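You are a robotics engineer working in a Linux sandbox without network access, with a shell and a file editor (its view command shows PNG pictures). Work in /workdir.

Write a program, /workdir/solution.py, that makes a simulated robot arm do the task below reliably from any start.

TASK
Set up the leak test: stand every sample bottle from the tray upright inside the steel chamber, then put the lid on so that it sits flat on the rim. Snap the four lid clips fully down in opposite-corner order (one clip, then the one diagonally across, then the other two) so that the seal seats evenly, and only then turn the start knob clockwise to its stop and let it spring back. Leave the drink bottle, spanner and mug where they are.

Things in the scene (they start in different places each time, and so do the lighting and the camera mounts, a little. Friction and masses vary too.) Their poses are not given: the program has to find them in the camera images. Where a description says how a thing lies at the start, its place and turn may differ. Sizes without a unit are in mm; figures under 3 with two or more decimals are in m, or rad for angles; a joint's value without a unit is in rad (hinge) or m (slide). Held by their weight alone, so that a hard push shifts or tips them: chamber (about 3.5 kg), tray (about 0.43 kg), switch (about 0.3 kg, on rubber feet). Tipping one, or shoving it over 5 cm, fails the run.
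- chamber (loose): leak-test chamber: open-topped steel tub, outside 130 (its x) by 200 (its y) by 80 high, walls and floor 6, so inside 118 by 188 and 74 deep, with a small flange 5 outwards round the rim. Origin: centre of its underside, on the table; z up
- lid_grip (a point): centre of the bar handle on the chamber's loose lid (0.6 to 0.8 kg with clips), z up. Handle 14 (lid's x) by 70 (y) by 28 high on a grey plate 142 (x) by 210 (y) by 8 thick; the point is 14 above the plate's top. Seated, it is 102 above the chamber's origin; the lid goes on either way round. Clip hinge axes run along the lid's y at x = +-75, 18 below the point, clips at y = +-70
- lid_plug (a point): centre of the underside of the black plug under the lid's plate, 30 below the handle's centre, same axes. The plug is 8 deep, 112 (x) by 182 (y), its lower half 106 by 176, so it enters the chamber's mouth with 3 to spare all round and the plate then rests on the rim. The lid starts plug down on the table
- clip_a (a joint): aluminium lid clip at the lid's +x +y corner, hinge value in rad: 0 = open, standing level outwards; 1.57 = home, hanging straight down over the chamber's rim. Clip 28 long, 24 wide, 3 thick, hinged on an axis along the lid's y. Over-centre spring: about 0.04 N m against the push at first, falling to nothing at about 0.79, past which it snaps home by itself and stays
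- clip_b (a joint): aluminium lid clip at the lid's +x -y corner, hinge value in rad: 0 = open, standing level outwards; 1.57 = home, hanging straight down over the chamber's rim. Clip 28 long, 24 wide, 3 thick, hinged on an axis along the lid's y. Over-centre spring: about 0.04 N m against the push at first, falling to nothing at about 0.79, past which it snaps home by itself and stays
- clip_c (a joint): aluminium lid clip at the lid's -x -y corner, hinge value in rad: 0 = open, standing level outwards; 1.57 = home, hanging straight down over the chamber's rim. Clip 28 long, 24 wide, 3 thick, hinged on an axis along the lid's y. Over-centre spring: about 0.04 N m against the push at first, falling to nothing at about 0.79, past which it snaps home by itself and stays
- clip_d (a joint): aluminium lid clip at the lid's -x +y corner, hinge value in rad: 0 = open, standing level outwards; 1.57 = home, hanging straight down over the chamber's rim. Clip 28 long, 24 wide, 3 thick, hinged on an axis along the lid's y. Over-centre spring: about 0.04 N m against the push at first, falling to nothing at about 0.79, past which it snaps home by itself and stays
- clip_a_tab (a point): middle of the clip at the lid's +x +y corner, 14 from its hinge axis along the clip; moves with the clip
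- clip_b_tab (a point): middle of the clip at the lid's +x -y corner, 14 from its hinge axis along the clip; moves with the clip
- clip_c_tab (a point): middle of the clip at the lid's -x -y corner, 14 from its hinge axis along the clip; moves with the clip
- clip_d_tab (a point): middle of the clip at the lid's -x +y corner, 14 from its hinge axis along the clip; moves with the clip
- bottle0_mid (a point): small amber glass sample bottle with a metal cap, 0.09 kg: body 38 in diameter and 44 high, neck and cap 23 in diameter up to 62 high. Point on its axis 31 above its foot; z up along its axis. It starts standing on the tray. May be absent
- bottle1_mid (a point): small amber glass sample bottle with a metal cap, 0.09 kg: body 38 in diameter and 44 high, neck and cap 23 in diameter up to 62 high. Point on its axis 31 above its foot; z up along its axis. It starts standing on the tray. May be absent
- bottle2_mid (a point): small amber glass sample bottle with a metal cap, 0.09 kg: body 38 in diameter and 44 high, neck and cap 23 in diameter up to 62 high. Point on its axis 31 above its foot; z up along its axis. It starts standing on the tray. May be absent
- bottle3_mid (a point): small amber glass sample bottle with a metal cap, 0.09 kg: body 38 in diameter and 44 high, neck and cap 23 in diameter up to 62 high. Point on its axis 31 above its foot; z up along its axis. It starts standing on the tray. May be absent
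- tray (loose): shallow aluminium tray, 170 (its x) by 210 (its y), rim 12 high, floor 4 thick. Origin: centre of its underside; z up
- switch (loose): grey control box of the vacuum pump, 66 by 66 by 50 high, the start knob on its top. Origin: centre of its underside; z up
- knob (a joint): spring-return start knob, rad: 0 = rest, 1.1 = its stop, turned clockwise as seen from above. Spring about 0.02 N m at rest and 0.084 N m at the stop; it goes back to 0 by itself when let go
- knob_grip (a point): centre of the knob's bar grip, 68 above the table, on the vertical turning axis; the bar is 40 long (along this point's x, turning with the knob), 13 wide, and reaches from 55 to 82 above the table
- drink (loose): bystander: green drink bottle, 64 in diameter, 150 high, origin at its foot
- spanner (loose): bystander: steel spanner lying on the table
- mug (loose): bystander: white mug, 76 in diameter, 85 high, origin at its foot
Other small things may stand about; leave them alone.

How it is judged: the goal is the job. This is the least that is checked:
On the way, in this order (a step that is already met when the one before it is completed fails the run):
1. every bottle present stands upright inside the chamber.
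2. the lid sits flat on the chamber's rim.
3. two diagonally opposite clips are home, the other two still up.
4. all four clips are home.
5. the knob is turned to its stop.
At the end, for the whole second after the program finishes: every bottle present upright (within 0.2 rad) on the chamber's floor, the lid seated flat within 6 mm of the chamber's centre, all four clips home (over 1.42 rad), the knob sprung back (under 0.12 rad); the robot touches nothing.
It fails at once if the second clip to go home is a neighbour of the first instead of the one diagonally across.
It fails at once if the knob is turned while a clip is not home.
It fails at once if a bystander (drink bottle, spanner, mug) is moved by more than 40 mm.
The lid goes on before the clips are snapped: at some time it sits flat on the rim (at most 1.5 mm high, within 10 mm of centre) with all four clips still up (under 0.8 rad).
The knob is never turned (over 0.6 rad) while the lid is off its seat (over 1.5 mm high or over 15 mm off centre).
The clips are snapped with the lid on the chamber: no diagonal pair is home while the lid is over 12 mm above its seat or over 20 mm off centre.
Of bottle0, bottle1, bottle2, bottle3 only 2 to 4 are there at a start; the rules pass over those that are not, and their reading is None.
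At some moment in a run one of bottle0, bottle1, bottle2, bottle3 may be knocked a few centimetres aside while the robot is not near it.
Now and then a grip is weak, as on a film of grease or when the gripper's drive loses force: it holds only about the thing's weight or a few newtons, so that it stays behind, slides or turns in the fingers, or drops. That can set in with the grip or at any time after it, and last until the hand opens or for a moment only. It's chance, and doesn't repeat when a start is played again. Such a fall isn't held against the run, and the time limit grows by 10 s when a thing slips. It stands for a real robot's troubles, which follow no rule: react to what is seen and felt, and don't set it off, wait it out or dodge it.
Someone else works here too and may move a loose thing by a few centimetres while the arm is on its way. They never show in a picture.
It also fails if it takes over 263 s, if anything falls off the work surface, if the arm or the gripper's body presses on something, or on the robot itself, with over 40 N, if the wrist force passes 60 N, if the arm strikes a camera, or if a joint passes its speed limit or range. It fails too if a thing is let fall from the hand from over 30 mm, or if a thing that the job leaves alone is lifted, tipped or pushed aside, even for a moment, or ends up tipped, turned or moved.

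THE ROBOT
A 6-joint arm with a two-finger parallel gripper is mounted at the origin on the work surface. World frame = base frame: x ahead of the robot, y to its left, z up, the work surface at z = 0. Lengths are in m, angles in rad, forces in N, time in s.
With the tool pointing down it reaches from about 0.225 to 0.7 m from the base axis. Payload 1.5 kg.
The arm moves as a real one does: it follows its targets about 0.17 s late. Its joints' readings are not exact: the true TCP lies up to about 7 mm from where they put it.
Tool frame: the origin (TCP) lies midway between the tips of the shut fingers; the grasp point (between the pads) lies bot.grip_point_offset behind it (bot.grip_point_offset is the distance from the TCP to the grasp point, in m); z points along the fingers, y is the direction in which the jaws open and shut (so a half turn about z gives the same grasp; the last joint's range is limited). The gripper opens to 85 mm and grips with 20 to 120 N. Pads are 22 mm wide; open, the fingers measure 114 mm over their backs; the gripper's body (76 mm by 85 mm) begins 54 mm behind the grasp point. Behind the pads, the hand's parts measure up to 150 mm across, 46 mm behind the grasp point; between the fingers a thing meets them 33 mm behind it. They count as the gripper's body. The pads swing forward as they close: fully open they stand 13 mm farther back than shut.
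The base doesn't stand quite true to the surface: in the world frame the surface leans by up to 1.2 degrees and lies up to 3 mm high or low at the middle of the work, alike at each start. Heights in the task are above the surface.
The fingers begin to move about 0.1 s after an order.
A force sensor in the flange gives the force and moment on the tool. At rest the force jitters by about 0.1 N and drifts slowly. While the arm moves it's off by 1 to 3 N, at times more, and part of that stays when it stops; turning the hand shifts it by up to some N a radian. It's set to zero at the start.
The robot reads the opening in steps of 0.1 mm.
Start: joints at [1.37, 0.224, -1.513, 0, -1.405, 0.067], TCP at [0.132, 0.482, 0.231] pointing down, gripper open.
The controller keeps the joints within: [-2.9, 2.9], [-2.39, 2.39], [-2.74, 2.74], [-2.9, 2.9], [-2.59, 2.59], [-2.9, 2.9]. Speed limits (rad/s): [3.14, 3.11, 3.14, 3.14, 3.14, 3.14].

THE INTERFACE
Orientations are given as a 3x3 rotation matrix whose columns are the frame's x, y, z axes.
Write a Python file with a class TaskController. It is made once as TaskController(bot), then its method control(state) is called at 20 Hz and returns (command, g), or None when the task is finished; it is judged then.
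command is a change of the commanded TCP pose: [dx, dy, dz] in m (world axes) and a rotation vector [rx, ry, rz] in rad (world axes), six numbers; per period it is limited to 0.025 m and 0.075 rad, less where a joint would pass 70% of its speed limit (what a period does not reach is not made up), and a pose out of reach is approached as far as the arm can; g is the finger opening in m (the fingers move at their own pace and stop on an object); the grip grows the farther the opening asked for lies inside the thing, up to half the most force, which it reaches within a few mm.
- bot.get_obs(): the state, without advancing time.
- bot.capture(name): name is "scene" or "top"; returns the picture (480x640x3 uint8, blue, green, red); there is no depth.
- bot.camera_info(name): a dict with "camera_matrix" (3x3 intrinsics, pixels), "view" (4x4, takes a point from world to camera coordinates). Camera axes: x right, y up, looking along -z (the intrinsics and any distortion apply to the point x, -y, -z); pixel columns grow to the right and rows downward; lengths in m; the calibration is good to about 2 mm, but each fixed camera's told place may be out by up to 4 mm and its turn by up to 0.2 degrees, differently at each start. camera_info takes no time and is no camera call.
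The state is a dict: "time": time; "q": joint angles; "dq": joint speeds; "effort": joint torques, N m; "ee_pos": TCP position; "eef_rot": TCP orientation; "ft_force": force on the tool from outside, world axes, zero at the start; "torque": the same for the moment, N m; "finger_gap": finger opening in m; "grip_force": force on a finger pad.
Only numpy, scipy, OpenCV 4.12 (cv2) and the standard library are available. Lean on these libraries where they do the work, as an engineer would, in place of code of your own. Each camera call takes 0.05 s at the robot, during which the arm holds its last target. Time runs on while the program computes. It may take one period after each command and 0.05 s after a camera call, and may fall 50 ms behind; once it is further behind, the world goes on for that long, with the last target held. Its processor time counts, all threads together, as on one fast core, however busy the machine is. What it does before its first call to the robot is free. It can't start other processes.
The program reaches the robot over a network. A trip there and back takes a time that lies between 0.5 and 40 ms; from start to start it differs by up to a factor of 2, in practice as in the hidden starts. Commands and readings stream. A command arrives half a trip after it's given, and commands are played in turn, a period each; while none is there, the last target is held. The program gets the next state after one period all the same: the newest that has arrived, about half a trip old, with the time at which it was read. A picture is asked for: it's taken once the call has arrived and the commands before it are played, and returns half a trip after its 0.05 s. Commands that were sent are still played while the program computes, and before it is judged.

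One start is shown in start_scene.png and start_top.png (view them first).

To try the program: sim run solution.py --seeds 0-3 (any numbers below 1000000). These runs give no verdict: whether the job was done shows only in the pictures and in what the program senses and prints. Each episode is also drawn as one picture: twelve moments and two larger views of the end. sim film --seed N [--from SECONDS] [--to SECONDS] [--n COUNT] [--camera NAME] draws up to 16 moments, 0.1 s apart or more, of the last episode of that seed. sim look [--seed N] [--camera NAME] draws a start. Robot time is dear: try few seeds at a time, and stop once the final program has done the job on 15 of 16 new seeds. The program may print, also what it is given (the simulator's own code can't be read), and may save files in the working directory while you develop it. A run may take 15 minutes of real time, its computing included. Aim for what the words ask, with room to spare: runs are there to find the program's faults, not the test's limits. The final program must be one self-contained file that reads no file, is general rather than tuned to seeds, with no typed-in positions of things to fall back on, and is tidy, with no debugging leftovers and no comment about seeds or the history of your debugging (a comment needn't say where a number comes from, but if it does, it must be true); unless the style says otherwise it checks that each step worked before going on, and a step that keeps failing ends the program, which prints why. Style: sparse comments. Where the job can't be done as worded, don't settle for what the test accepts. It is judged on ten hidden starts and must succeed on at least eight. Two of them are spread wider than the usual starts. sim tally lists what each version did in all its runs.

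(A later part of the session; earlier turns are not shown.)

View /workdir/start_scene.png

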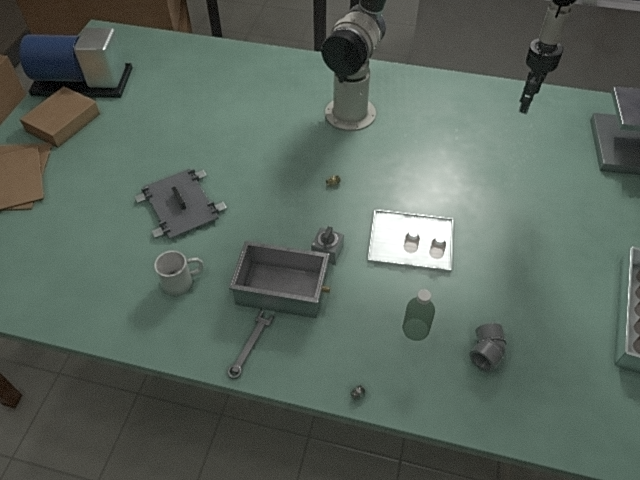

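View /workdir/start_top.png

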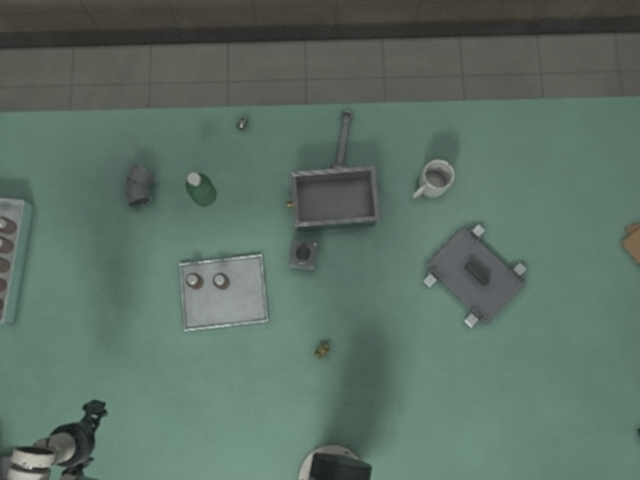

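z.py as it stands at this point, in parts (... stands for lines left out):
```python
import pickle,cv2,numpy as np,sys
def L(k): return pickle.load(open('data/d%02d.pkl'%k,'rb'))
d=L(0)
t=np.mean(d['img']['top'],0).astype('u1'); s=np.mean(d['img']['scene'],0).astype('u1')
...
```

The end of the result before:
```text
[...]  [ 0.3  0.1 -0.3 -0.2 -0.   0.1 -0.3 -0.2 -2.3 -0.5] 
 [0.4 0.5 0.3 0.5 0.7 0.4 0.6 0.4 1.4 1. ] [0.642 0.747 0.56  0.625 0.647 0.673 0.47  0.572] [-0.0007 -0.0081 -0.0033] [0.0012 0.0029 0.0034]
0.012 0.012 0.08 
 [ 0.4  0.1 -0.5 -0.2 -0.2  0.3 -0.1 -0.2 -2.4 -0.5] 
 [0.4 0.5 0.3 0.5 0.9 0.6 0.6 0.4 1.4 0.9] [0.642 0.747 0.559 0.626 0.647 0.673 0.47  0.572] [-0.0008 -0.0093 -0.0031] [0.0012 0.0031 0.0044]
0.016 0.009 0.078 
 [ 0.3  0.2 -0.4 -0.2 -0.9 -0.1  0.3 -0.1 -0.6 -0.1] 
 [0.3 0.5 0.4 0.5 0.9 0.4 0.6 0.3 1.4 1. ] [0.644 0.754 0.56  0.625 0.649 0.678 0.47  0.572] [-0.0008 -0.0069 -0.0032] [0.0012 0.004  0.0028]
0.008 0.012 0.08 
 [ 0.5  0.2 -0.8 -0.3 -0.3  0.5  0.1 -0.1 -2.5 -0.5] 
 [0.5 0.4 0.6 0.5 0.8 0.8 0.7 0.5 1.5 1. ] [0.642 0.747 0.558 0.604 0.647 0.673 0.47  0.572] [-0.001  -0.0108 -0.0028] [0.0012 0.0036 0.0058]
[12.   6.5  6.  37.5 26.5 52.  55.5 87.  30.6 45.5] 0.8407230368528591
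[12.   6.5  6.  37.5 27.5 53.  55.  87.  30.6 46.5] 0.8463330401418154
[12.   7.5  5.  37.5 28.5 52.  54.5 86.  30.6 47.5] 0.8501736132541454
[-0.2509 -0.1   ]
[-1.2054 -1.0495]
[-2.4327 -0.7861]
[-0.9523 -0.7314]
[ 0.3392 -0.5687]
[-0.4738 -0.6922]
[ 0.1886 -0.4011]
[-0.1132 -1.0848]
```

```bash
cd /workdir; python3 - <<'E'
s=open('vis.py').read()
s=s[:s.index("class World:")]
s=s.replace('''def arm_points(q):''','''def hand_pose(T, p=(0, 0, 0), yaw=0.0, lean=0.0):
    """The tool pointing down onto point p of frame T, its fingers leaning towards its own x."""
    return T @ frame(p, (0, 0, yaw)) @ frame(turn=(0, -lean, 0)) @ DOWN


def facing(T, bias=0.0):
    """T or its half turn, whichever has its x pointing away from the robot."""
    away = np.arctan2(T[1, 3], T[0, 3]) + bias
    return T if np.cos(yaw_of(T) - away) > 0 else T @ frame(turn=(0, 0, np.pi))


def raised(T, dz):
    return frame((0, 0, dz)) @ T


def sweep(A, B, fractions):
    """Poses from A to B, swung round the base so that the last joint stays in its range."""
    def polar(T):
        azimuth = np.arctan2(T[1, 3], T[0, 3])
        turn = Rotation.from_matrix((frame(turn=(0, 0, -azimuth)) @ T @ DOWN)[:3, :3]).as_rotvec()
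        return np.r_[azimuth, np.hypot(*T[:2, 3]), T[2, 3], turn]

    a, b = polar(A), polar(B)
    return [frame(turn=(0, 0, v[0])) @ frame((v[1], 0, v[2]), v[3:]) @ DOWN
            for v in (a + u * (b - a) for u in fractions)]


def wrist_of(T):
    return T[:3, 3] - TOOL * T[:3, 2] - [0, 0, SHOULDER_Z]


def stretch(T):
    return np.linalg.norm(wrist_of(T))


def within_reach(T):
    """T, drawn in if need be: a fully stretched elbow can flip over."""
    w = wrist_of(T)
    excess = 1 - np.sqrt(MAX_STRETCH ** 2 - w[2] ** 2) / np.hypot(*w[:2])
    return frame(np.r_[-max(excess, 0) * w[:2], 0]) @ T


def least_lean(pose_for):
    """The smallest lean that brings pose_for(lean) comfortably within reach."""
    return next((a for a in np.arange(0, 0.6, 0.05) if stretch(pose_for(a)) < EASY_STRETCH), 0.6)


def arm_points(q):''')
s=s.replace("[[0, 0, 0.2616], upper","[[0, 0, SHOULDER_Z], upper").replace("[0, 0, 0.3083]","[0, 0, TOOL]").replace("0.0126, 0.3573]","0.0126, UPPER_ARM]").replace("0, 0.4255]","0, FOREARM]")
s=s.replace("CLIPS = [(1, 1), (-1, -1), (1, -1), (-1, 1)]\n",'''CLIPS = [(1, 1), (-1, -1), (1, -1), (-1, 1)]  # diagonal pairs

SHOULDER_Z, UPPER_ARM, FOREARM, TOOL = 0.2616, 0.3573, 0.4255, 0.3083
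EASY_STRETCH, MAX_STRETCH = 0.762, 0.774  # shoulder to wrist
DOWN = np.diag([1.0, -1, -1, 1])
PERIOD = 0.05
''')
a=s.index("def shut_hand");b=s.index("# ---------------------------------------------------------------- vision")
s=s[:a]+'''def lid_model(clips_up=CLIPS):
    hinges = [Part(box(0.020, 0.019, 0.008, 0.024, 0.080 * sx, 0.070 * sy), None) for sx, sy in CLIPS]
    plate = Part(box(0.071, 0.105, PLATE_TOP, PLATE_TOP), GREY, range(4))
    handle = Part(box(0.007, 0.035, PLATE_TOP, HANDLE_TOP), DARK)
    return hinges + [plate, handle] + [clip_part(*c) for c in clips_up]


def shut_hand():
    shapes = [box(0.011, 0.012, -0.045, -0.007), box(0.011, 0.006, -0.01, 0), cylinder(0.0375, -0.17, -0.11)]
    for s in (1, -1):
        root, knuckle, joint = (0.0306 * s, -0.1077), (0.055 * s, -0.087), (0.0275 * s, -0.052)
        shapes += [link(joint, knuckle, 0.005, 0.011), link(root, knuckle, 0.005, 0.011),
                   link((0.0075 * s, -0.0465), joint, 0.005, 0.0135),
                   link((0.0075 * s, -0.0445), (0.0132 * s, -0.1017), 0.006, 0.0195)]
    parts = [Part(c, DARK) for c in shapes]
    parts += [Part(box(0.011, 0.03, -0.11, -0.06), None), Part(cylinder(0.036, -0.30, -0.16), None)]
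    return [p._replace(behind=[j for j in range(len(parts)) if j != i]) for i, p in enumerate(parts)]


# Steel side faces mirror the table, so the outlines are those of the top faces.
CHAMBER = [Part(box(0.070, 0.105, RIM - 0.002, RIM), GREY), Part(box(0.059, 0.094, RIM, RIM), DARK)]
TRAY = [Part(box(0.085, 0.105, 0.009, 0.012), GREY)]
KNOB = [Part(cylinder(0.017, 0.054, 0.058), DARK, (1,)),
        Part(box(0.020, 0.0065, 0.055, 0.082), (0.7, 0.3, 0, 0), (0,))]
SWITCH = KNOB + [Part(box(0.033, 0.033, 0.050, 0.050), GREY, (1,)),
                 Part(cylinder(0.026, 0.051, 0.051), (-0.5, 0, 0, 0), (1,))]
BOTTLE = [Part(cylinder(BOTTLE_R, 0, SHOULDER - 0.002), AMBER, (1,)),
          Part(cylinder(CAP_R, 0.050, BOTTLE_H), (-0.6, 0.4, 0, 0.6))]
ON_ITS_SIDE = frame((-0.024, 0, BOTTLE_R), (0, np.pi / 2, 0))  # cap towards +x
LYING = [BOTTLE[0]._replace(corners=apply(ON_ITS_SIDE, BOTTLE[0].corners)),
         BOTTLE[1]._replace(corners=apply(ON_ITS_SIDE, BOTTLE[1].corners))]
HAND = shut_hand()


'''+s[b:]
s=s.replace("""        self.green, self.amber = (g - r) / (light + 10), (r - b) / (light + 10)
""","""        self.green = (g - r) / (light + 10)
        self.amber = (r - b) / (light + 10) + 0.6 * self.green  # alike for the table and grey metal
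""")
s=s.replace('''def nudged(T''','''def in_view(pictures, model, T):
    _, seen, whole = (sum(x) for x in zip(*(p.match(model, T[None], 0, T) for p in pictures)))
    return seen[0] / whole


def nudged(T''')
s=s.replace('''# ---------------------------------------------------------------- geometry''','''class Failed(Exception):
    """The job cannot go on."""


class Retry(Exception):
    """The present step went wrong and should start again from a fresh look."""


# ---------------------------------------------------------------- geometry''')
s+='''class Thing:
    def __init__(self, name, model, T, score):
        self.name, self.model, self.T, self.score = name, model, T, score

    def track(self, pictures):
        """Follow the thing if it was moved; False if it is not recognised."""
        T, score = fit(pictures, self.model, self.T, reach=0.06)
        if apart(T, self.T) > 0.004 or score < 0.85 * self.score:
            T, score = max((T, score), fit(pictures, self.model, self.T, reach=0.08, twist=0.4),
                           key=lambda f: f[1])
        if score < 0.65 * self.score:
            return False
        self.T = T
        return True

    def hull(self):
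        corners = np.vstack([part.corners for part in self.model])
        return apply(self.T, np.vstack([corners, corners * [1, 1, 0]]))

    def tops(self):
        """Points along its upper edges, for collision checks."""
        points = []
        for part in self.model:
            z = part.corners[:, 2].max()
            ring = cv2.convexHull(part.corners[:, :2].astype(np.float32))[:, 0]
            for a, b in zip(ring, np.roll(ring, -1, 0)):
                n = int(np.linalg.norm(b - a) / 0.008) + 1
                points.append(np.c_[np.linspace(a, b, n, endpoint=False), np.full(n, z)])
        return apply(self.T, np.vstack(points))


class World:
    """Cameras, table and things, in the frame of the arm's readings."""

    def __init__(self, bot):
        self.cameras = [Camera(bot.camera_info(name)) for name in ("top", "scene")]
        self.plane = np.zeros(3)
        self.pairs, self.hands, self.touches = [], [], []
        self.things, self.bottles, self.count = [], [], 0
        self.clutter = np.zeros((0, 3))

    def level(self, xy):
        return self.plane @ [1, xy[0] - 0.45, xy[1]]

    def pose(self, xy, yaw=0.0, height=0.0):
        table = frame([xy[0], xy[1], self.level(xy)], [self.plane[2], -self.plane[1], 0])
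        return table @ frame([0, 0, height], [0, 0, yaw])

    def height(self, p):
        return p[2] - self.level(p)

    def calibrate(self):
        """Adjust cameras and table to the things seen by both cameras, the hand and the touches."""
        prior = np.array([0.003] * 12 + [0.005, 0.015, 0.015])
        standing = [(t, self.height(t.T[:3, 3])) for t in self.things + self.bottles]

        def residuals(x):
            e = x[:15] * prior
            self.cameras[0].correct(e[:6])
            self.cameras[1].correct(e[6:12])
            self.plane = e[12:]
            r = [x[:15]]
            for (pixels, h), xy in zip(self.pairs, x[15:].reshape(-1, 2)):
                r += [(c.project([*xy, self.level(xy) + h]) - u) / 0.3 for c, u in zip(self.cameras, pixels)]
            r += [(self.cameras[1].project(p) - u) / 0.3 for p, u in self.hands]
            r += [[(self.height(p) - h) / 0.0003] for p, h in self.touches]
            return np.concatenate(r)

        top = self.cameras[0]
        before = [top.project(t.T[:3, 3]) for t, _ in standing]
        start = [top.on_level(pixels[:1], h)[0, :2] for pixels, h in self.pairs]
        misfit = residuals(least_squares(residuals, np.r_[np.zeros(15), np.ravel(start)], x_scale="jac").x)
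        for (t, h), pixel in zip(standing, before):
            t.T = self.pose(top.on_level([pixel], self.level(t.T[:2, 3]) + h)[0], yaw_of(t.T), h)
        return misfit

    def unexplained(self, top, things):
        """Masks of the top picture's grey and deep green pixels that belong to none of `things`."""
        table = np.median(top.green[top.green > 0.12])
        free = 1 - top.hidden
        for thing in things:
            hull = cv2.convexHull(np.round(top.camera.project(thing.hull())).astype(np.int32))
            cv2.fillConvexPoly(free, hull, 0)
            cv2.polylines(free, [hull], True, 0, 3)
        return (top.green < 0.55 * table) * free, (top.green > 1.25 * table) * free

    def discover(self, pictures, name, model, half_width, height):
        """Find a thing among the grey patches of about its width."""
        top, scene = pictures
        grey = self.unexplained(top, self.things)[0]
        metre = top.camera.K[0, 0] / (top.camera.centre[2] - height)
        depth = cv2.GaussianBlur(cv2.distanceTransform(grey, cv2.DIST_L2, 5), (0, 0), 1) / metre
        centres = cv2.connectedComponentsWithStats((depth > 0.7 * half_width).astype(np.uint8))[3][1:]
        found = []
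        for p in top.camera.on_level(centres, height):
            if 0.15 < np.hypot(*p[:2]) < 0.85 and p[0] > 0.05:
                T, first = fit([top], model, self.pose(p), reach=0.02, twist=np.pi / 2)
                S, second = fit([scene], model, T, reach=0.02)
                found.append(((first + second) / 2, T, S))
        score, T, S = max(found, key=lambda f: f[0], default=(0, None, None))
        if score < 0.36:
            raise Failed(f"cannot find the {name}")
        self.pairs.append(([c.project(apply(X, [0, 0, height])) for c, X in zip(self.cameras, (T, S))], height))
        self.things.append(Thing(name, model, T, score))
        return self.things[-1]

    def first_look(self, pictures):
        self.chamber = self.discover(pictures, "chamber", CHAMBER, 0.070, RIM)
        self.lid = self.discover(pictures, "lid", lid_model(), 0.071, PLATE_TOP)
        self.tray = self.discover(pictures, "tray", TRAY, 0.085, 0.012)
        self.switch = self.discover(pictures, "switch", SWITCH, 0.033, 0.050)
        self.calibrate()
        # The bar alone tells the switch from its quarter turn.
        turns = [fit(pictures, SWITCH, self.switch.T @ frame(turn=(0, 0, a))) for a in (0, np.pi / 2)]
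        self.switch.T = max(turns, key=lambda f: f[1])[0]
        self.find_bottles(pictures)
        self.find_clutter(pictures[0])
        if not self.bottles:
            raise Failed("cannot find any sample bottle")

    def over(self, thing, p, hx, hy):
        return bool((np.abs(local(thing.T, p)[:2]) < [hx, hy]).all())

    def in_chamber(self, p):
        return self.over(self.chamber, p, 0.059, 0.094)

    def support(self, p):
        """Height of whatever a bottle at p stands on."""
        if self.in_chamber(p):
            return CHAMBER_FLOOR
        if self.over(self.lid, p, 0.071, 0.105):
            return PLATE_TOP
        return TRAY_FLOOR if self.over(self.tray, p, 0.085, 0.105) else 0.0

    def find_bottles(self, pictures):
        top = pictures[0]
        tint = cv2.GaussianBlur(top.amber, (0, 0), 3) - np.median(top.amber[top.green > 0.12])
        rows, columns = np.nonzero((tint[::2, ::2] > 0.025) & (top.hidden[::2, ::2] == 0))
        spots = top.camera.on_level(2.0 * np.c_[columns, rows], 0.025)
        spots = spots[(np.hypot(*spots[:, :2].T) < 0.82) & (spots[:, 0] > 0.05) & (np.abs(spots[:, 1]) < 0.62)]
        self.bottles = self.pick_out(pictures, spots, BOTTLE, [0.0], [])
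        if len(self.bottles) < self.count:
            turns = np.arange(0, 2 * np.pi, np.pi / 10)
            self.bottles = self.pick_out(pictures, spots, LYING, turns, self.bottles)[:self.count]
        self.count = max(self.count, len(self.bottles))

    def pick_out(self, pictures, spots, model, turns, found):
        """Add the bottles of this model that the top picture shows at `spots`, best first."""
        top, candidates = pictures[:1], []
        cells = np.floor(spots[:, :2] / 0.08)
        for cell, turn in itertools.product(np.unique(cells, axis=0), turns):
            here = spots[(cells == cell).all(1)]
            poses = np.tile(self.pose(here[0], turn, TRAY_FLOOR), (len(here), 1, 1))
            poses[:, :2, 3] = here[:, :2]
            s = scores(top, model, poses, 1.2)
            candidates += [(s[i], here[i], turn) for i in np.nonzero(s > 0.2)[0]]
        found, tried = list(found), []
        for _, p, turn in sorted(candidates, key=lambda c: -c[0]):
            T = self.pose(p, turn, self.support(p))
            if any(apart(T, b.T) < 0.03 for b in found) or any(apart(T, U) < 0.012 for U in tried):
                continue
            tried.append(T)
            T, score = fit(top, model, T, SLIDE if model is BOTTLE else FLAT)
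            if score > 0.33 and len(found) < 4:
                found.append(Thing("bottle", model, T, scores(pictures[1:], model, T[None])[0]))
        return found

    def find_clutter(self, top):
        """Everything else on the table, as the tops of columns."""
        grey, green = self.unexplained(top, self.things + self.bottles)
        disc = lambda n: cv2.getStructuringElement(cv2.MORPH_ELLIPSE, (n, n))
        labels = cv2.connectedComponents(grey)[1]
        grey[np.isin(labels, labels[0])] = 0  # the floor beyond the table
        drink = cv2.morphologyEx(green, cv2.MORPH_OPEN, disc(9))
        drink |= grey & cv2.dilate(drink, disc(21))
        xy = grid(np.arange(0.1, 0.92, 0.008), span(0.7, 0.008))
        level = self.level([0.45, 0]) + (xy - [0.45, 0]) @ self.plane[1:]
        at = lambda mask, z: sample(mask, top.camera.project(np.c_[xy, level + z]))[0] > 0
        height = np.max([0.03 * at(cv2.morphologyEx(grey, cv2.MORPH_OPEN, disc(3)), 0.01),
                         0.09 * at(cv2.morphologyEx(grey, cv2.MORPH_OPEN, disc(15)), 0.07),
                         0.15 * (at(drink, 0.02) & at(drink, 0.10))], axis=0)
        self.clutter = np.c_[xy, level + height][height > 0]

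    def find_fallen_lid(self, pictures):
        """The lid near its last known place, at any height and tilt."""
        top, lid, found = pictures[0], self.lid, []
        start = self.pose(lid.T[:2, 3], yaw_of(lid.T), 0.04)
        for tilt in [(0, 0), (0.2, 0), (-0.2, 0), (0.45, 0), (-0.45, 0), (0, 0.3), (0, -0.3), (0, 0.6), (0, -0.6)]:
            T = fit([top], lid.model, start @ frame(turn=(*tilt, 0)), reach=0.08, twist=0.25)[0]
            ray = top.camera.centre - T[:3, 3]
            poses = np.array([frame(ray / ray[2] * dz) @ T for dz in span(0.08, 0.004)])
            T = poses[scores(pictures, lid.model, poses, 1.2, T).argmax()]
            for _ in range(2):
                T, score = fit(pictures, lid.model, T, FREE)
            found.append((score, T))
        score, T = max(found, key=lambda f: f[0])
        if score < 0.55 * lid.score:
            return False
        h = self.height(T[:3, 3])
        lid.T = T
        for rest in (0.0, SEAT):
            if abs(h - rest) < 0.003 and T[2, 2] > np.cos(0.03):
                lid.T = fit(pictures, lid.model, self.pose(T[:2, 3], yaw_of(T), rest))[0]
        return True

    def obstacles(self, *but):
        return np.vstack([self.clutter] + [t.tops() for t in self.things + self.bottles if t not in but])


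def clearance(points, T, gap, load=None):
    """Room between the points and the hand at T, with a load of (depth, half x, half y) under it."""
    slabs = [(0, 0.011, gap / 2 + 0.0145), (-0.040, 0.02, gap / 2 + 0.033), (-0.063, 0.02, gap / 6 + 0.061),
             (-0.073, 0.043, 0.043)] + ([load] if load else [])
    p = local(T, points)
    p = np.c_[p[:, 2], np.abs(p[:, :2])]
    return min(np.linalg.norm(np.maximum(p - slab, 0), axis=1).min() for slab in slabs)


# ---------------------------------------------------------------- motion

class Arm:
    """Motions are generators that yield one command a period."""

    def __init__(self, state):
        self.state, self.forces = state, [state["ft_force"]]
        self.target, self.opening, self.held = self.pose(), 0.085, None

    def update(self, state):
        self.state, self.forces = state, self.forces[-3:] + [state["ft_force"]]

    def pose(self):
        T = frame(self.state["ee_pos"])
        T[:3, :3] = self.state["eef_rot"]
        return T

    def force(self):
        return np.mean(self.forces, axis=0)

    def step(self, T):
        turn = Rotation.from_matrix(T[:3, :3] @ self.target[:3, :3].T).as_rotvec()
        command, self.target = np.r_[T[:3, 3] - self.target[:3, 3], turn], T
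        yield command
        if self.held and self.state["finger_gap"] < self.held - 0.006:
            self.held = None
            raise Retry("it slipped out of the fingers")

    def wait(self, seconds):
        for _ in range(round(seconds / PERIOD)):
            yield from self.step(self.target)

    def move(self, T, speed=0.28):
        A, T = self.target, within_reach(T)
        path = [within_reach(P) for P in sweep(A, T, np.linspace(0, 1, 9))]
        length = np.linalg.norm(np.diff([P[:3, 3] for P in path], axis=0), axis=1).sum()
        turn = sum(Rotation.from_matrix(P[:3, :3] @ Q[:3, :3].T).magnitude() for P, Q in zip(path, path[1:]))
        elbow = np.abs(np.diff([2 * np.arccos(stretch(P) / (UPPER_ARM + FOREARM)) for P in path])).sum()
        seconds = max(1.5 * length / speed, 1.5 * turn / 1.3, 1.5 * elbow / 1.3, np.sqrt(6 * length / 1.0), 0.1)
        u = np.linspace(0, 1, int(seconds / PERIOD) + 2)[1:]
        for P in sweep(A, T, u * u * (3 - 2 * u)):
            yield from self.step(within_reach(P))

    def settle(self, tolerance=0.001):
        """Let the arm catch up, then steer out what joint friction leaves of the error."""
        yield from self.wait(0.35)
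        for _ in range(3):
            goal, self.target = self.target, self.pose()
            miss = goal[:3, 3] - self.target[:3, 3]
            askew = Rotation.from_matrix(goal[:3, :3] @ self.target[:3, :3].T).magnitude()
            if np.linalg.norm(miss[:2]) < tolerance and abs(miss[2]) < 0.002 and askew < 0.01:
                self.target = goal
                return
            yield from self.move(goal)
            yield from self.wait(0.3)

    def lower(self, depth, force=3.0, speed=0.007):
        """Creep down until something pushes back. Returns the pose of contact, or None."""
        rest, start = self.force()[2], self.pose()[2, 3]
        for _ in range(int((depth + 0.005) / speed / PERIOD)):
            yield from self.step(raised(self.target, -speed * PERIOD))
            if self.state["ft_force"][2] - rest > force:
                contact = self.pose()
                yield from self.step(raised(self.target, 0.35 * speed))
                return contact
            if start - self.pose()[2, 3] > depth:
                break
        return None

    def rise(self, dz, speed=0.2):
        yield from self.move(raised(self.target, dz), speed)

    def fingers(self, opening):
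        seconds = abs(opening - self.state["finger_gap"]) / 0.14 + 0.25
        self.opening, self.held = opening, None
        yield from self.wait(seconds)

    def grip(self, width):
        """Close on something of this width, and check that it is there and firmly held."""
        self.opening = max(width - 0.014, 0)
        yield from self.wait((self.state["finger_gap"] - width) / 0.14 + 0.45)
        gap, force = self.state["finger_gap"], self.state["grip_force"]
        if abs(gap - width) > 0.005:
            raise Retry(f"the fingers closed to {1000 * gap:.0f} mm, not {1000 * width:.0f} mm")
        if force < 10:
            raise Retry(f"the grip is weak ({force:.0f} N)")
        self.held = gap


# ---------------------------------------------------------------- the job

CAP_GRIP, CAP_GAP = 0.048, 0.042  # fingertips above the bottle's foot; opening round the cap
BOTTLE_LOAD = (CAP_GRIP + 0.005, 0.025, 0.025)
HANDLE_GRIP = PLATE_TOP + 0.005
SLOTS = [(0.026, 0.045), (0.026, -0.045), (-0.026, 0.045), (-0.026, -0.045)]


class TaskController:
    def __init__(self, bot):
        self.bot, self.world, self.arm = bot, World(bot), Arm(bot.get_obs())
        self.clips_up, self.lid_loose = list(CLIPS), False
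        self.job = self.run()

    def control(self, state):
        self.arm.update(state)
        try:
            return next(self.job), self.arm.opening
        except StopIteration:
            self.say("done")
        except Failed as reason:
            self.say(f"giving up: {reason}")
        return None

    def say(self, text):
        print(f"{self.arm.state['time']:6.1f} s  {text}")

    def run(self):
        world = self.world
        world.first_look(self.look())
        self.say(f"found {world.count} sample bottles")
        yield from self.calibrate()
        yield from self.survey()
        for _ in range(2 * world.count):
            stowed = self.stowed()
            if stowed < world.count:
                yield from self.persist("load a bottle", self.load_bottle, lambda: self.stowed() > stowed)
        if self.stowed() < world.count:
            raise Failed("the bottles do not stay upright in the chamber")
        yield from self.persist("seat the lid", self.place_lid, self.lid_centred)
        for pair in (CLIPS[:2], CLIPS[2:]):
            yield from self.persist("snap a diagonal pair of clips", lambda: self.press_clips(pair),
                                    lambda: not set(pair) & set(self.clips_up))
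        yield from self.persist("turn the knob", self.turn_knob, lambda: True)
        if self.clips_up or not self.lid_centred() or not self.knob_at_rest():
            raise Failed("the last look shows lid, clips or knob out of place")

    def persist(self, what, action, succeeded, tries=5):
        """Act, look again and check; repeat if that fails."""
        for _ in range(tries):
            try:
                yield from action()
                trouble = None
            except Retry as reason:
                trouble = reason
                yield from self.let_go()
            yield from self.survey()
            if not trouble and succeeded():
                self.say(f"{what}: ok")
                return
            self.say(f"{what}: {trouble or 'the pictures do not confirm it'}")
        raise Failed(f"could not {what} in {tries} tries")

    def let_go(self):
        arm = self.arm
        if arm.state["grip_force"] > 0.5:
            yield from arm.fingers(min(arm.state["finger_gap"] + 0.018, 0.085))
        yield from arm.rise(max(0.11 - self.world.height(arm.target[:3, 3]), 0.02), 0.1)

    # ---- seeing

    def look(self, mask_arm=True):
        q = self.arm.state["q"] if mask_arm else None
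        images = [self.bot.capture(name) for name in ("top", "scene")]
        return [Picture(camera, image, q) for camera, image in zip(self.world.cameras, images)]

    def survey(self):
        """Draw the arm in, out of both cameras' way, and find everything again."""
        world = self.world
        for azimuth in (0.0, 1.2, -1.2):
            perch = frame(turn=(0, 0, azimuth)) @ frame((0.25, 0, 0.19)) @ DOWN
            yield from self.travel(perch, settle=False)
            yield from self.arm.wait(0.15)
            missing = self.take_stock(self.look())
            if not missing:
                return
        if world.count > len(world.bottles) or missing != "tray":
            raise Failed(f"cannot see the {missing}")

    def take_stock(self, pictures):
        """Update the world from clear pictures. Returns the name of what is missing, if anything."""
        world, self.pictures = self.world, pictures
        if self.lid_loose:
            if not (world.lid.track(pictures) and self.lid_at_rest(pictures) or world.find_fallen_lid(pictures)):
                return "lid"
        elif not world.lid.track(pictures):
            return "lid"
        self.lid_loose = False
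        self.pictures = pictures
        lid_down = world.height(world.lid.T[:3, 3]) < 0.01
        if lid_down or apart(world.lid.T, world.chamber.T) > 0.15:
            if not world.chamber.track(pictures):
                return "chamber"
            world.find_bottles(pictures)
        world.tray.track(pictures)
        if not world.switch.track(pictures) and lid_down:
            return "switch"
        world.find_clutter(pictures[0])
        return "sample bottle" if len(world.bottles) < world.count else None

    def lid_at_rest(self, pictures):
        lid = self.world.lid
        return scores(pictures, lid.model, lid.T[None])[0] > 0.85 * lid.score

    def confirm(self, thing, pictures=None):
        """A last look before contact: someone may have moved the thing meanwhile."""
        before = thing.T
        if not thing.track(pictures or self.look()):
            raise Retry(f"the {thing.name} is not where it was")
        if apart(thing.T, before) > 0.004 or abs(wrap(yaw_of(thing.T) - yaw_of(before))) > 0.06:
            return False
        return True

    def confirm_bottles(self, target):
        scene = self.look()[1:]
        for bottle in self.world.bottles:
            if apart(bottle.T, target.T) < 0.12 and bottle.score > 0.3 and in_view(scene, bottle.model, bottle.T) > 0.7:
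                T, score = fit(scene, bottle.model, bottle.T, SLIDE)
                if score < 0.6 * bottle.score or apart(T, bottle.T) > 0.006:
                    raise Retry("a bottle was moved")

    # ---- moving

    def travel(self, T, load=None, without=(), settle=True):
        """Up, across and down to T, as low as clears everything on the way."""
        arm = self.arm
        points = self.world.obstacles(*without)
        at = lambda P, z: raised(P, max(z - P[2, 3], 0))
        gap = max(arm.opening, arm.state["finger_gap"])
        for z in np.arange(min(arm.target[2, 3], T[2, 3]), 0.24, 0.01):
            path = sweep(at(arm.target, z), at(T, z), np.linspace(0, 1, 24))
            if all(clearance(points, P, gap, load) > 0.015 for P in path):
                break
        if z > arm.target[2, 3] + 0.002:
            yield from arm.move(at(arm.target, z))
        yield from arm.move(at(T, z), 0.25 if load else 0.4)
        if z > T[2, 3] + 0.002:
            yield from arm.move(T)
        if settle:
            yield from arm.settle(0.002)

    def approach(self, thing, pose_for, **travel):
        """Go to pose_for() and confirm the thing from there, following it if it was moved."""
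        for _ in range(3):
            yield from self.travel(pose_for(), **travel)
            if self.confirm(thing):
                return
            self.say(f"the {thing.name} was moved")
        raise Retry(f"the {thing.name} keeps moving")

    def reach_down(self, T, speed=0.1):
        yield from self.arm.move(T, speed)
        yield from self.arm.settle()

    # ---- calibration

    def calibrate(self):
        world, arm = self.world, self.arm
        arm.opening = 0.0
        bottle = min(world.bottles, key=lambda b: apart(b.T, world.tray.T))
        plate = min(((0, y, PLATE_TOP) for y in (0.07, -0.07)), key=lambda p: np.linalg.norm(apply(world.lid.T, p)))
        rim = min(((x, 0, RIM) for x in (0.0645, -0.0645)), key=lambda p: np.linalg.norm(apply(world.chamber.T, p)))
        sites = [(bottle, (0, 0, BOTTLE_H)), (world.chamber, rim), (world.lid, plate)]
        for thing, point in sorted(sites, key=lambda site: -site[0].T[1, 3]):
            for _ in range(3):
                try:
                    yield from self.probe(thing, point)
                    break
                except Retry as reason:
                    self.say(f"calibration: {reason}")
                    yield from self.let_go()
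                    yield from self.survey()
                    if thing.model is BOTTLE:
                        thing = min(world.bottles, key=lambda b: apart(b.T, world.tray.T))
            else:
                raise Failed(f"could not touch the {thing.name} to calibrate")
        misfit = np.abs(world.calibrate()[15:]).max()
        self.say(f"calibrated, largest misfit {misfit:.1f} sigma")
        if misfit > 8:
            raise Failed("the cameras and the arm disagree")

    def probe(self, thing, point):
        """Show the shut hand to the scene camera above this point of the thing, then touch it."""
        world, arm = self.world, self.arm
        scene = world.cameras[1]

        def above(dz):
            p = apply(thing.T, point)
            towards = scene.centre - p
            return hand_pose(world.pose(p, np.arctan2(towards[1], towards[0]), world.height(p) + dz))

        yield from self.travel(above(0.045))
        pictures, T = self.look(mask_arm=False), arm.pose()
        seen, score = fit(pictures[1:], HAND, T, SLIDE, reach=0.024)
        if score < 0.45:
            raise Retry("cannot make out the hand")
        world.hands.append((T[:3, 3], scene.project(seen[:3, 3])))
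        world.calibrate()
        if thing.model is BOTTLE:
            self.confirm_bottles(thing)
        else:
            yield from self.approach(thing, lambda: above(0.045))
        height = world.height(apply(thing.T, point))
        yield from self.reach_down(above(0.013))
        contact = yield from arm.lower(0.026)
        if contact is None:
            raise Retry(f"did not feel the {thing.name}")
        world.touches.append((contact[:3, 3], height))
        yield from arm.rise(0.03)
        world.calibrate()

    # ---- bottles

    def is_stowed(self, bottle):
        return bottle.model is BOTTLE and self.world.in_chamber(bottle.T[:3, 3])

    def stowed(self):
        return sum(map(self.is_stowed, self.world.bottles))

    def free_slot(self, bottle):
        """A place in the chamber's frame with room for the bottle and the opening fingers."""
        world = self.world
        chamber, points = facing(world.chamber.T), world.obstacles(bottle)

        def room(slot):
            T = hand_pose(chamber, (*slot, CHAMBER_FLOOR + CAP_GRIP))
            return clearance(points, T, CAP_GAP, (CAP_GRIP, BOTTLE_R, BOTTLE_R))

        slot = next((s for s in SLOTS if room(s) > 0.007), None)
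        if slot is None:
            slot = max(grid(span(0.032, 0.004), span(0.052, 0.004)), key=room)
            if room(slot) < 0.002:
                raise Failed("no room is left in the chamber")
        return slot

    def load_bottle(self):
        world, arm = self.world, self.arm
        waiting = [b for b in world.bottles if not self.is_stowed(b)]
        if not waiting:
            return
        fallen = [b for b in waiting if b.model is LYING]
        if fallen:
            yield from self.stand_up(fallen[0])
            yield from self.survey()
            waiting = [b for b in world.bottles if b.model is BOTTLE and not self.is_stowed(b)]
            if not waiting:
                raise Retry("the bottle fell over again")

        slot = self.free_slot(waiting[0])
        place = lambda lean, dz: hand_pose(facing(world.chamber.T), (*slot, CHAMBER_FLOOR + CAP_GRIP + dz), lean=lean)
        lean = least_lean(lambda a: place(a, 0.1))
        options = []
        for bottle in waiting:
            points = world.obstacles(bottle)
            outwards = np.arctan2(bottle.T[1, 3], bottle.T[0, 3]) - yaw_of(bottle.T)
            for spin in span(1.6, 0.2):
                T = hand_pose(bottle.T, (0, 0, CAP_GRIP), outwards + spin, lean)
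                merit = min(clearance(points, T, CAP_GAP), 0.018) - 0.002 * abs(spin)
                options.append((merit - max(stretch(T) - EASY_STRETCH, 0), bottle, T))
        _, bottle, grasp = max(options, key=lambda o: o[0])

        arm.opening = CAP_GAP
        yield from self.travel(raised(grasp, 0.05))
        self.confirm_bottles(bottle)
        yield from self.reach_down(grasp)
        yield from arm.grip(2 * CAP_R)
        world.bottles.remove(bottle)
        yield from arm.rise(0.03, 0.1)
        yield from self.approach(world.chamber, lambda: place(lean, 0.095), load=BOTTLE_LOAD)
        yield from self.reach_down(place(lean, 0.013), 0.12)
        contact = yield from arm.lower(0.02, force=2.5)
        yield from arm.fingers(CAP_GAP)
        yield from arm.rise(0.05, 0.12)
        if contact is None:
            self.say("did not feel the chamber's floor")

    def open_ground(self, bottle):
        """A bare spot of table for turning a bottle upright, its x across the arm's plane."""
        points = self.world.obstacles(bottle)
        spots = [(r * np.cos(a), r * np.sin(a)) for r in (0.32, 0.38, 0.44, 0.5) for a in span(1.2, 0.08)]
        room = lambda s: min(np.linalg.norm(points[:, :2] - s, axis=1).min(), 0.14)
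        spot = max(spots, key=lambda s: room(s) - 0.03 * np.linalg.norm(s - bottle.T[:2, 3]))
        return self.world.pose(spot, np.arctan2(spot[1], spot[0]) + np.pi / 2)

    def stand_up(self, bottle):
        """Lay a fallen bottle on open ground, take it at a slant and swing it upright."""
        world, arm = self.world, self.arm
        self.say("a bottle lies on its side")
        points, width, tip = world.obstacles(bottle), 2 * BOTTLE_R, 0.011
        axis = facing(bottle.T)
        grasps = [(hand_pose(axis, (x, 0, z)), gap, x, z)
                  for gap in (0.056, 0.046) for z in (tip, 0.015) for x in (0, 0.008, -0.008)]
        grasp, gap, x, z = max(grasps, key=lambda g: min(clearance(points, g[0], g[1]), 0.006))
        if clearance(points, grasp, gap) < 0.001:
            raise Failed("a fallen bottle lies where the fingers cannot get round it")
        arm.opening = gap
        yield from self.travel(raised(grasp, 0.06))
        self.confirm_bottles(bottle)
        yield from self.reach_down(raised(grasp, 0.03))
        if (yield from arm.lower(0.03, speed=0.012)) is not None:
            raise Retry("the fingers met something beside the fallen bottle")
        yield from arm.grip(width)
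        world.bottles.remove(bottle)

        ground = self.open_ground(bottle)
        cap = 1 if axis is bottle.T else -1
        yield from self.travel(hand_pose(ground, (x, 0, z + 0.01)), load=(0.025, 0.045, 0.025))
        yield from arm.lower(0.02)
        yield from arm.fingers(width + 0.008)
        slant = lambda sign, centre: hand_pose(ground, (0, 0, centre), lean=sign * np.pi / 4) @ frame((0, 0, 0.007))
        yield from arm.move(raised(slant(-cap, BOTTLE_R), 0.002))
        yield from arm.settle()
        yield from arm.grip(width)
        yield from arm.rise(0.04)
        yield from arm.move(slant(cap, 0.06))
        yield from self.reach_down(slant(cap, 0.04))
        yield from arm.lower(0.028, force=2.5)
        yield from arm.fingers(0.07)
        yield from arm.move(arm.target @ frame((0, 0, -0.07)), 0.1)
        yield from arm.rise(0.05)

    # ---- lid

    def lid_centred(self):
        world = self.world
        return abs(world.height(world.lid.T[:3, 3]) - SEAT) < 0.002

    def place_lid(self):
        world, arm = self.world, self.arm
        lid = world.lid
        seat = lambda: facing(world.chamber.T) @ frame((0, 0, SEAT))
        # Out of upright reach the handle is taken by its ends, so that the hand can lean outwards.
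        lean = least_lean(lambda a: hand_pose(seat(), (0, 0, HANDLE_GRIP + 0.025), lean=a))
        yaw, width, gap = (0, 0.070, 0.085) if lean else (np.pi / 2, 0.014, 0.045)
        grasp = lambda: facing(lid.T @ frame(turn=(0, 0, yaw))) @ hand_pose(np.eye(4), (0, 0, tip), lean=lean)
        tip = HANDLE_GRIP + 0.011 * np.sin(lean) - 0.008 * bool(lean)

        arm.opening = gap
        yield from self.approach(lid, lambda: grasp() @ frame((0, 0, -0.06)))
        yield from self.reach_down(grasp())
        yield from arm.grip(width)
        lid.T = facing(lid.T @ frame(turn=(0, 0, yaw))) @ frame(turn=(0, 0, -yaw))
        in_hand = np.linalg.inv(lid.T) @ grasp()
        in_hand[2, 3] = (np.linalg.inv(lid.T) @ arm.pose())[2, 3]
        try:
            yield from self.carry_lid(in_hand, seat, yaw)
        except Retry:
            lid.T = arm.pose() @ np.linalg.inv(in_hand)
            raise
        finally:
            self.lid_loose = True

    def carry_lid(self, in_hand, seat, yaw):
        world, arm = self.world, self.arm
        lid = world.lid
        half = (0.107, 0.107)
        flip = np.cos(yaw_of(seat() @ in_hand) - yaw_of(facing(seat() @ in_hand))) < 0
        over = lambda dx, dy, dz: seat() @ frame((dx, dy, dz), (0, 0, np.pi * flip)) @ in_hand

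        yield from arm.rise(0.03, 0.06)
        if lid.T[2, 2] < np.cos(0.05):
            yield from arm.rise(0.05)
            now = arm.target @ np.linalg.inv(in_hand)
            yield from arm.move(world.pose(now[:2, 3], yaw_of(now), world.height(now[:3, 3])) @ in_hand)
        for _ in range(3):
            yield from self.travel(over(-0.04, 0, 0.035), load=(0.025, *half), without=[lid])
            pictures = self.look()
            expected = arm.pose() @ np.linalg.inv(in_hand)
            lid.T, score = fit(pictures, lid.model, expected, reach=0.012, twist=0.05)
            free, free_score = fit(pictures, lid.model, lid.T, FREE)
            if free_score > score + 0.08:
                self.say("the lid has shifted in the fingers")
                lid.T = fit(pictures, lid.model, free, FREE)[0]
            in_hand = np.linalg.inv(lid.T) @ arm.pose()
            for picture in pictures:
                picture.hide(lid.hull())
            if self.confirm(world.chamber, pictures):
                break
            self.say("the chamber was moved")

        yield from arm.move(over(0, 0, 0.025))
        for dx, dy in 0.004 * np.array([(0, 0), (1, 0), (-1, 0), (0, 1), (0, -1), (1, 1), (-1, -1), (1, -1), (-1, 1)]):
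            yield from self.reach_down(over(dx, dy, 0.013), 0.05)
            contact = yield from arm.lower(0.018, force=6, speed=0.006)
            high = world.height(((arm.pose() if contact is None else contact) @ np.linalg.inv(in_hand))[:3, 3]) - SEAT
            if high < 0.0025:
                break
            self.say(f"the lid stands {1000 * high:.1f} mm high")
            yield from arm.move(over(dx, dy, 0.013), 0.05)
        else:
            yield from self.reach_down(over(0, 0, 0.013), 0.05)
            yield from arm.lower(0.018, force=6, speed=0.006)
        lid.T = seat()
        yield from arm.fingers(min(arm.state["finger_gap"] + 0.025, 0.085))
        yield from arm.rise(0.04, 0.1)
        yield from self.feel_lid()

    def feel_lid(self):
        """Touch the handle: its height tells whether the plug is right in."""
        world, arm = self.world, self.arm
        touch = lambda lean, dz: hand_pose(facing(world.lid.T), (0, 0, HANDLE_TOP + dz), np.pi / 2 * 0, lean)
        lean = least_lean(lambda a: touch(a, 0.015))
        arm.opening = 0.0
        yield from arm.move(touch(lean, 0.02))
        yield from self.reach_down(touch(lean, 0.012))
        contact = yield from arm.lower(0.018)
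        yield from arm.rise(0.02)
        high = np.inf if contact is None else world.height(contact[:3, 3]) - SEAT - HANDLE_TOP - 0.007 * np.sin(lean)
        self.say(f"lid handle {1000 * high:+.1f} mm from its seated height")
        if high > 0.0014:
            raise Retry("the lid is not flat on the rim")

    # ---- clips

    def press_clips(self, pair):
        world, arm = self.world, self.arm
        arm.opening = 0.0
        for clip in pair:
            if clip in self.clips_up:
                yield from self.press_clip(*clip)

    def press_clip(self, sx, sy):
        world, arm = self.world, self.arm
        lid = world.lid

        def pose(depth, lean, side=0.0):
            """The fingertips' inner edge 12 mm outside the hinge and `depth` below it."""
            out = 0.012 + 0.6 * np.tan(lean) * max(depth, 0)
            T = lid.T @ frame((sx * (0.075 + out), sy * 0.070, HINGE - depth), (0, 0, np.pi * (sx < 0)))
            T = T @ frame(turn=(side, 0, 0)) @ frame(turn=(0, -lean, 0)) @ frame((0.011, 0, 0))
            return facing(T) @ DOWN

        lean = least_lean(lambda a: pose(-0.05, a))
        side = max((0.0, 0.2, -0.2), key=lambda s: min(clearance(world.clutter, pose(0.022, lean, s), 0), 0.012))
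        yield from self.approach(lid, lambda: pose(-0.05, lean, side))
        yield from self.reach_down(pose(-0.008, lean, side))
        rest, push = arm.force()[2], 0.0
        for T in sweep(arm.target, pose(0.022, lean, side), np.r_[np.linspace(0, 1, 34), np.ones(6)]):
            yield from arm.step(T)
            push = max(push, arm.state["ft_force"][2] - rest)
            if push > 12:
                break
        yield from arm.move(pose(-0.02, lean, side), 0.12)
        if push > 12:
            raise Retry("the fingers met something hard at a clip")
        lid.model = lid_model([c for c in self.clips_up if c != (sx, sy)])

    def read_clips(self, top):
        lid = self.world.lid
        self.clips_up = [c for c in CLIPS if scores([top], [clip_part(*c)], lid.T[None])[0] > 0.4]
        lid.model = lid_model(self.clips_up)

    # ---- knob

    def knob_at_rest(self):
        T = self.world.switch.T
        angles = span(1.2, 0.15)
        fits = [scores(self.pictures, KNOB, (T @ frame(turn=(0, 0, a)))[None])[0] for a in angles]
        return abs(angles[np.argmax(fits)]) < 0.4

    def turn_knob(self):
        world, arm = self.world, self.arm
        switch = world.switch
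        if self.clips_up:
            raise Failed("a clip has come open")
        grasp = lambda turn=0.0, dz=0.0: hand_pose(facing(switch.T, 0.55), (0, 0, 0.063 + dz), -turn)
        points = world.obstacles(switch)
        room = lambda gap: min(clearance(points, grasp(a), gap) for a in (0, 0.4, 0.8, 1.2))
        gap = next((g for g in (0.046, 0.036) if room(g) > 0.004), 0.026)

        arm.opening = min(gap, 0.036)
        yield from self.approach(switch, lambda: grasp(dz=0.06))
        yield from self.reach_down(grasp(dz=0.002))
        yield from arm.grip(0.013)
        yield from arm.lower(0.003, force=2, speed=0.003)  # weight on the box keeps it from turning
        yield from arm.wait(0.2)
        start, begun, rest, stopped = arm.target, yaw_of(arm.pose()), arm.state["torque"][2], False
        for angle in np.r_[np.arange(0, 0.95, 0.03), np.arange(0.95, 1.35, 0.008)]:
            yield from arm.step(start @ frame(turn=(0, 0, angle)))
            turned, torque = wrap(begun - yaw_of(arm.pose())), arm.state["torque"][2] - rest
            if turned > 1.0 and torque > 0.17:
                stopped = True
                break
        yield from arm.wait(0.3)
        self.say(f"knob turned {turned:.2f} rad against {torque:.2f} N m")
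        yield from arm.fingers(gap)
        yield from arm.rise(0.05, 0.08)
        if not stopped:
            raise Retry("did not feel the knob's stop")
'''
s=s.replace("""        world.tray.track(pictures)
""","""        else:
            self.read_clips(pictures[0])
        world.tray.track(pictures)
""").replace("yaw, width, gap = (0, 0.070, 0.085) if lean else (np.pi / 2, 0.014, 0.045)","yaw, width, gap = (0, 0.070, 0.085) if lean else (np.pi / 2, 0.014, 0.045)")
open('solution.py','w').write(s)
E
cat > t5.py <<'E'
from dev import *
import solution as V
from solution import *
ims=[]
for k in range(16):
    d=pickle.load(open('data/d%02d.pkl'%k,'rb'));W=World(Bot(d['info']));t=time.process_time()
    I=[d['img'][n][0] for n in('top','scene')]
    P=[Picture(c,i,d['obs']['q']) for c,i in zip(W.cameras,I)]
    W.first_look(P);t1=time.process_time()
    P=[Picture(c,d['img'][n][1],d['obs']['q']) for c,n in zip(W.cameras,('top','scene'))]
    o=[x.track(P) for x in W.things];W.find_bottles(P);W.find_clutter(P[0])
    print(k,W.count,np.round([x.score for x in W.things+W.bottles],2),o,round(yaw_of(W.switch.T),2),round(t1-t,2),round(time.process_time()-t1,2),np.round([scores(P[:1],[clip_part(*c)],W.lid.T[None])[0] for c in CLIPS],2))
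    im=I[0].copy()
    for p in W.obstacles():
        u=W.cameras[0].project(p*[1,1,0]);h=p[2];cv2.circle(im,(int(u[0]),int(u[1])),0,(0,0,255) if h>.13 else (0,255,255) if h>.06 else (255,0,0),-1)
    ims.append(im[80:400,80:560])
sheet('o.png',ims,4)
E
python3 t5.py
```

View /workdir/pics/o.png

```text
0 4 [0.76 0.6  0.68 0.52 0.54 0.56 0.5  0.46] [True, True, True, True] 0.29 1.29 0.28 [0.64 0.67 0.61 0.71]
1 4 [0.61 0.57 0.61 0.5  0.65 0.55 0.55 0.66] [True, True, True, True] 0.26 1.34 0.28 [0.68 0.62 0.67 0.68]
2 4 [0.74 0.67 0.66 0.57 0.6  0.56 0.56 0.52] [True, True, True, True] -0.2 1.4 0.29 [0.74 0.66 0.77 0.68]
3 3 [0.7  0.6  0.72 0.54 0.5  0.5  0.55] [True, True, True, True] 0.39 1.36 0.3 [0.71 0.66 0.68 0.61]
4 3 [0.74 0.61 0.69 0.54 0.49 0.67 0.63] [True, True, True, True] -0.22 1.32 0.3 [0.64 0.61 0.68 0.55]
5 3 [0.64 0.57 0.68 0.47 0.45 0.51 0.33] [True, True, True, True] 0.31 1.24 0.27 [0.64 0.71 0.71 0.64]
6 4 [0.74 0.57 0.66 0.53 0.5  0.48 0.49 0.5 ] [True, True, True, True] 0.5 1.37 0.35 [0.64 0.62 0.59 0.64]
7 3 [0.71 0.6  0.68 0.51 0.56 0.62 0.55] [True, True, True, True] 0.16 1.33 0.3 [0.71 0.66 0.72 0.68]
8 4 [0.76 0.63 0.65 0.57 0.52 0.53 0.56 0.52] [True, True, True, True] -0.49 1.27 0.28 [0.7  0.68 0.63 0.71]
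9 4 [0.66 0.6  0.67 0.54 0.64 0.6  0.5  0.52] [True, True, True, True] 0.45 1.24 0.31 [0.69 0.76 0.75 0.7 ]
10 3 [0.69 0.61 0.7  0.5  0.53 0.45 0.47] [True, True, True, True] 0.32 1.21 0.28 [0.68 0.62 0.68 0.69]
11 2 [0.7  0.59 0.67 0.55 0.62 0.59] [True, True, True, True] -0.57 1.28 0.26 [0.5  0.6  0.5  0.64]
12 4 [0.66 0.54 0.67 0.48 0.51 0.6  0.57 0.46] [True, True, True, True] -0.36 1.34 0.26 [0.63 0.72 0.68 0.72]
13 2 [0.72 0.58 0.66 0.5  0.55 0.55] [True, True, True, True] -0.27 1.31 0.28 [0.56 0.62 0.6  0.63]
14 4 [0.66 0.53 0.6  0.45 0.41 0.57 0.55 0.35] [True, True, True, True] 0.03 1.29 0.27 [0.43 0.44 0.49 0.52]
15 4 [0.67 0.61 0.62 0.55 0.44 0.62 0.45 0.58] [True, True, True, True] -0.35 1.3 0.34 [0.64 0.69 0.56 0.69]
```

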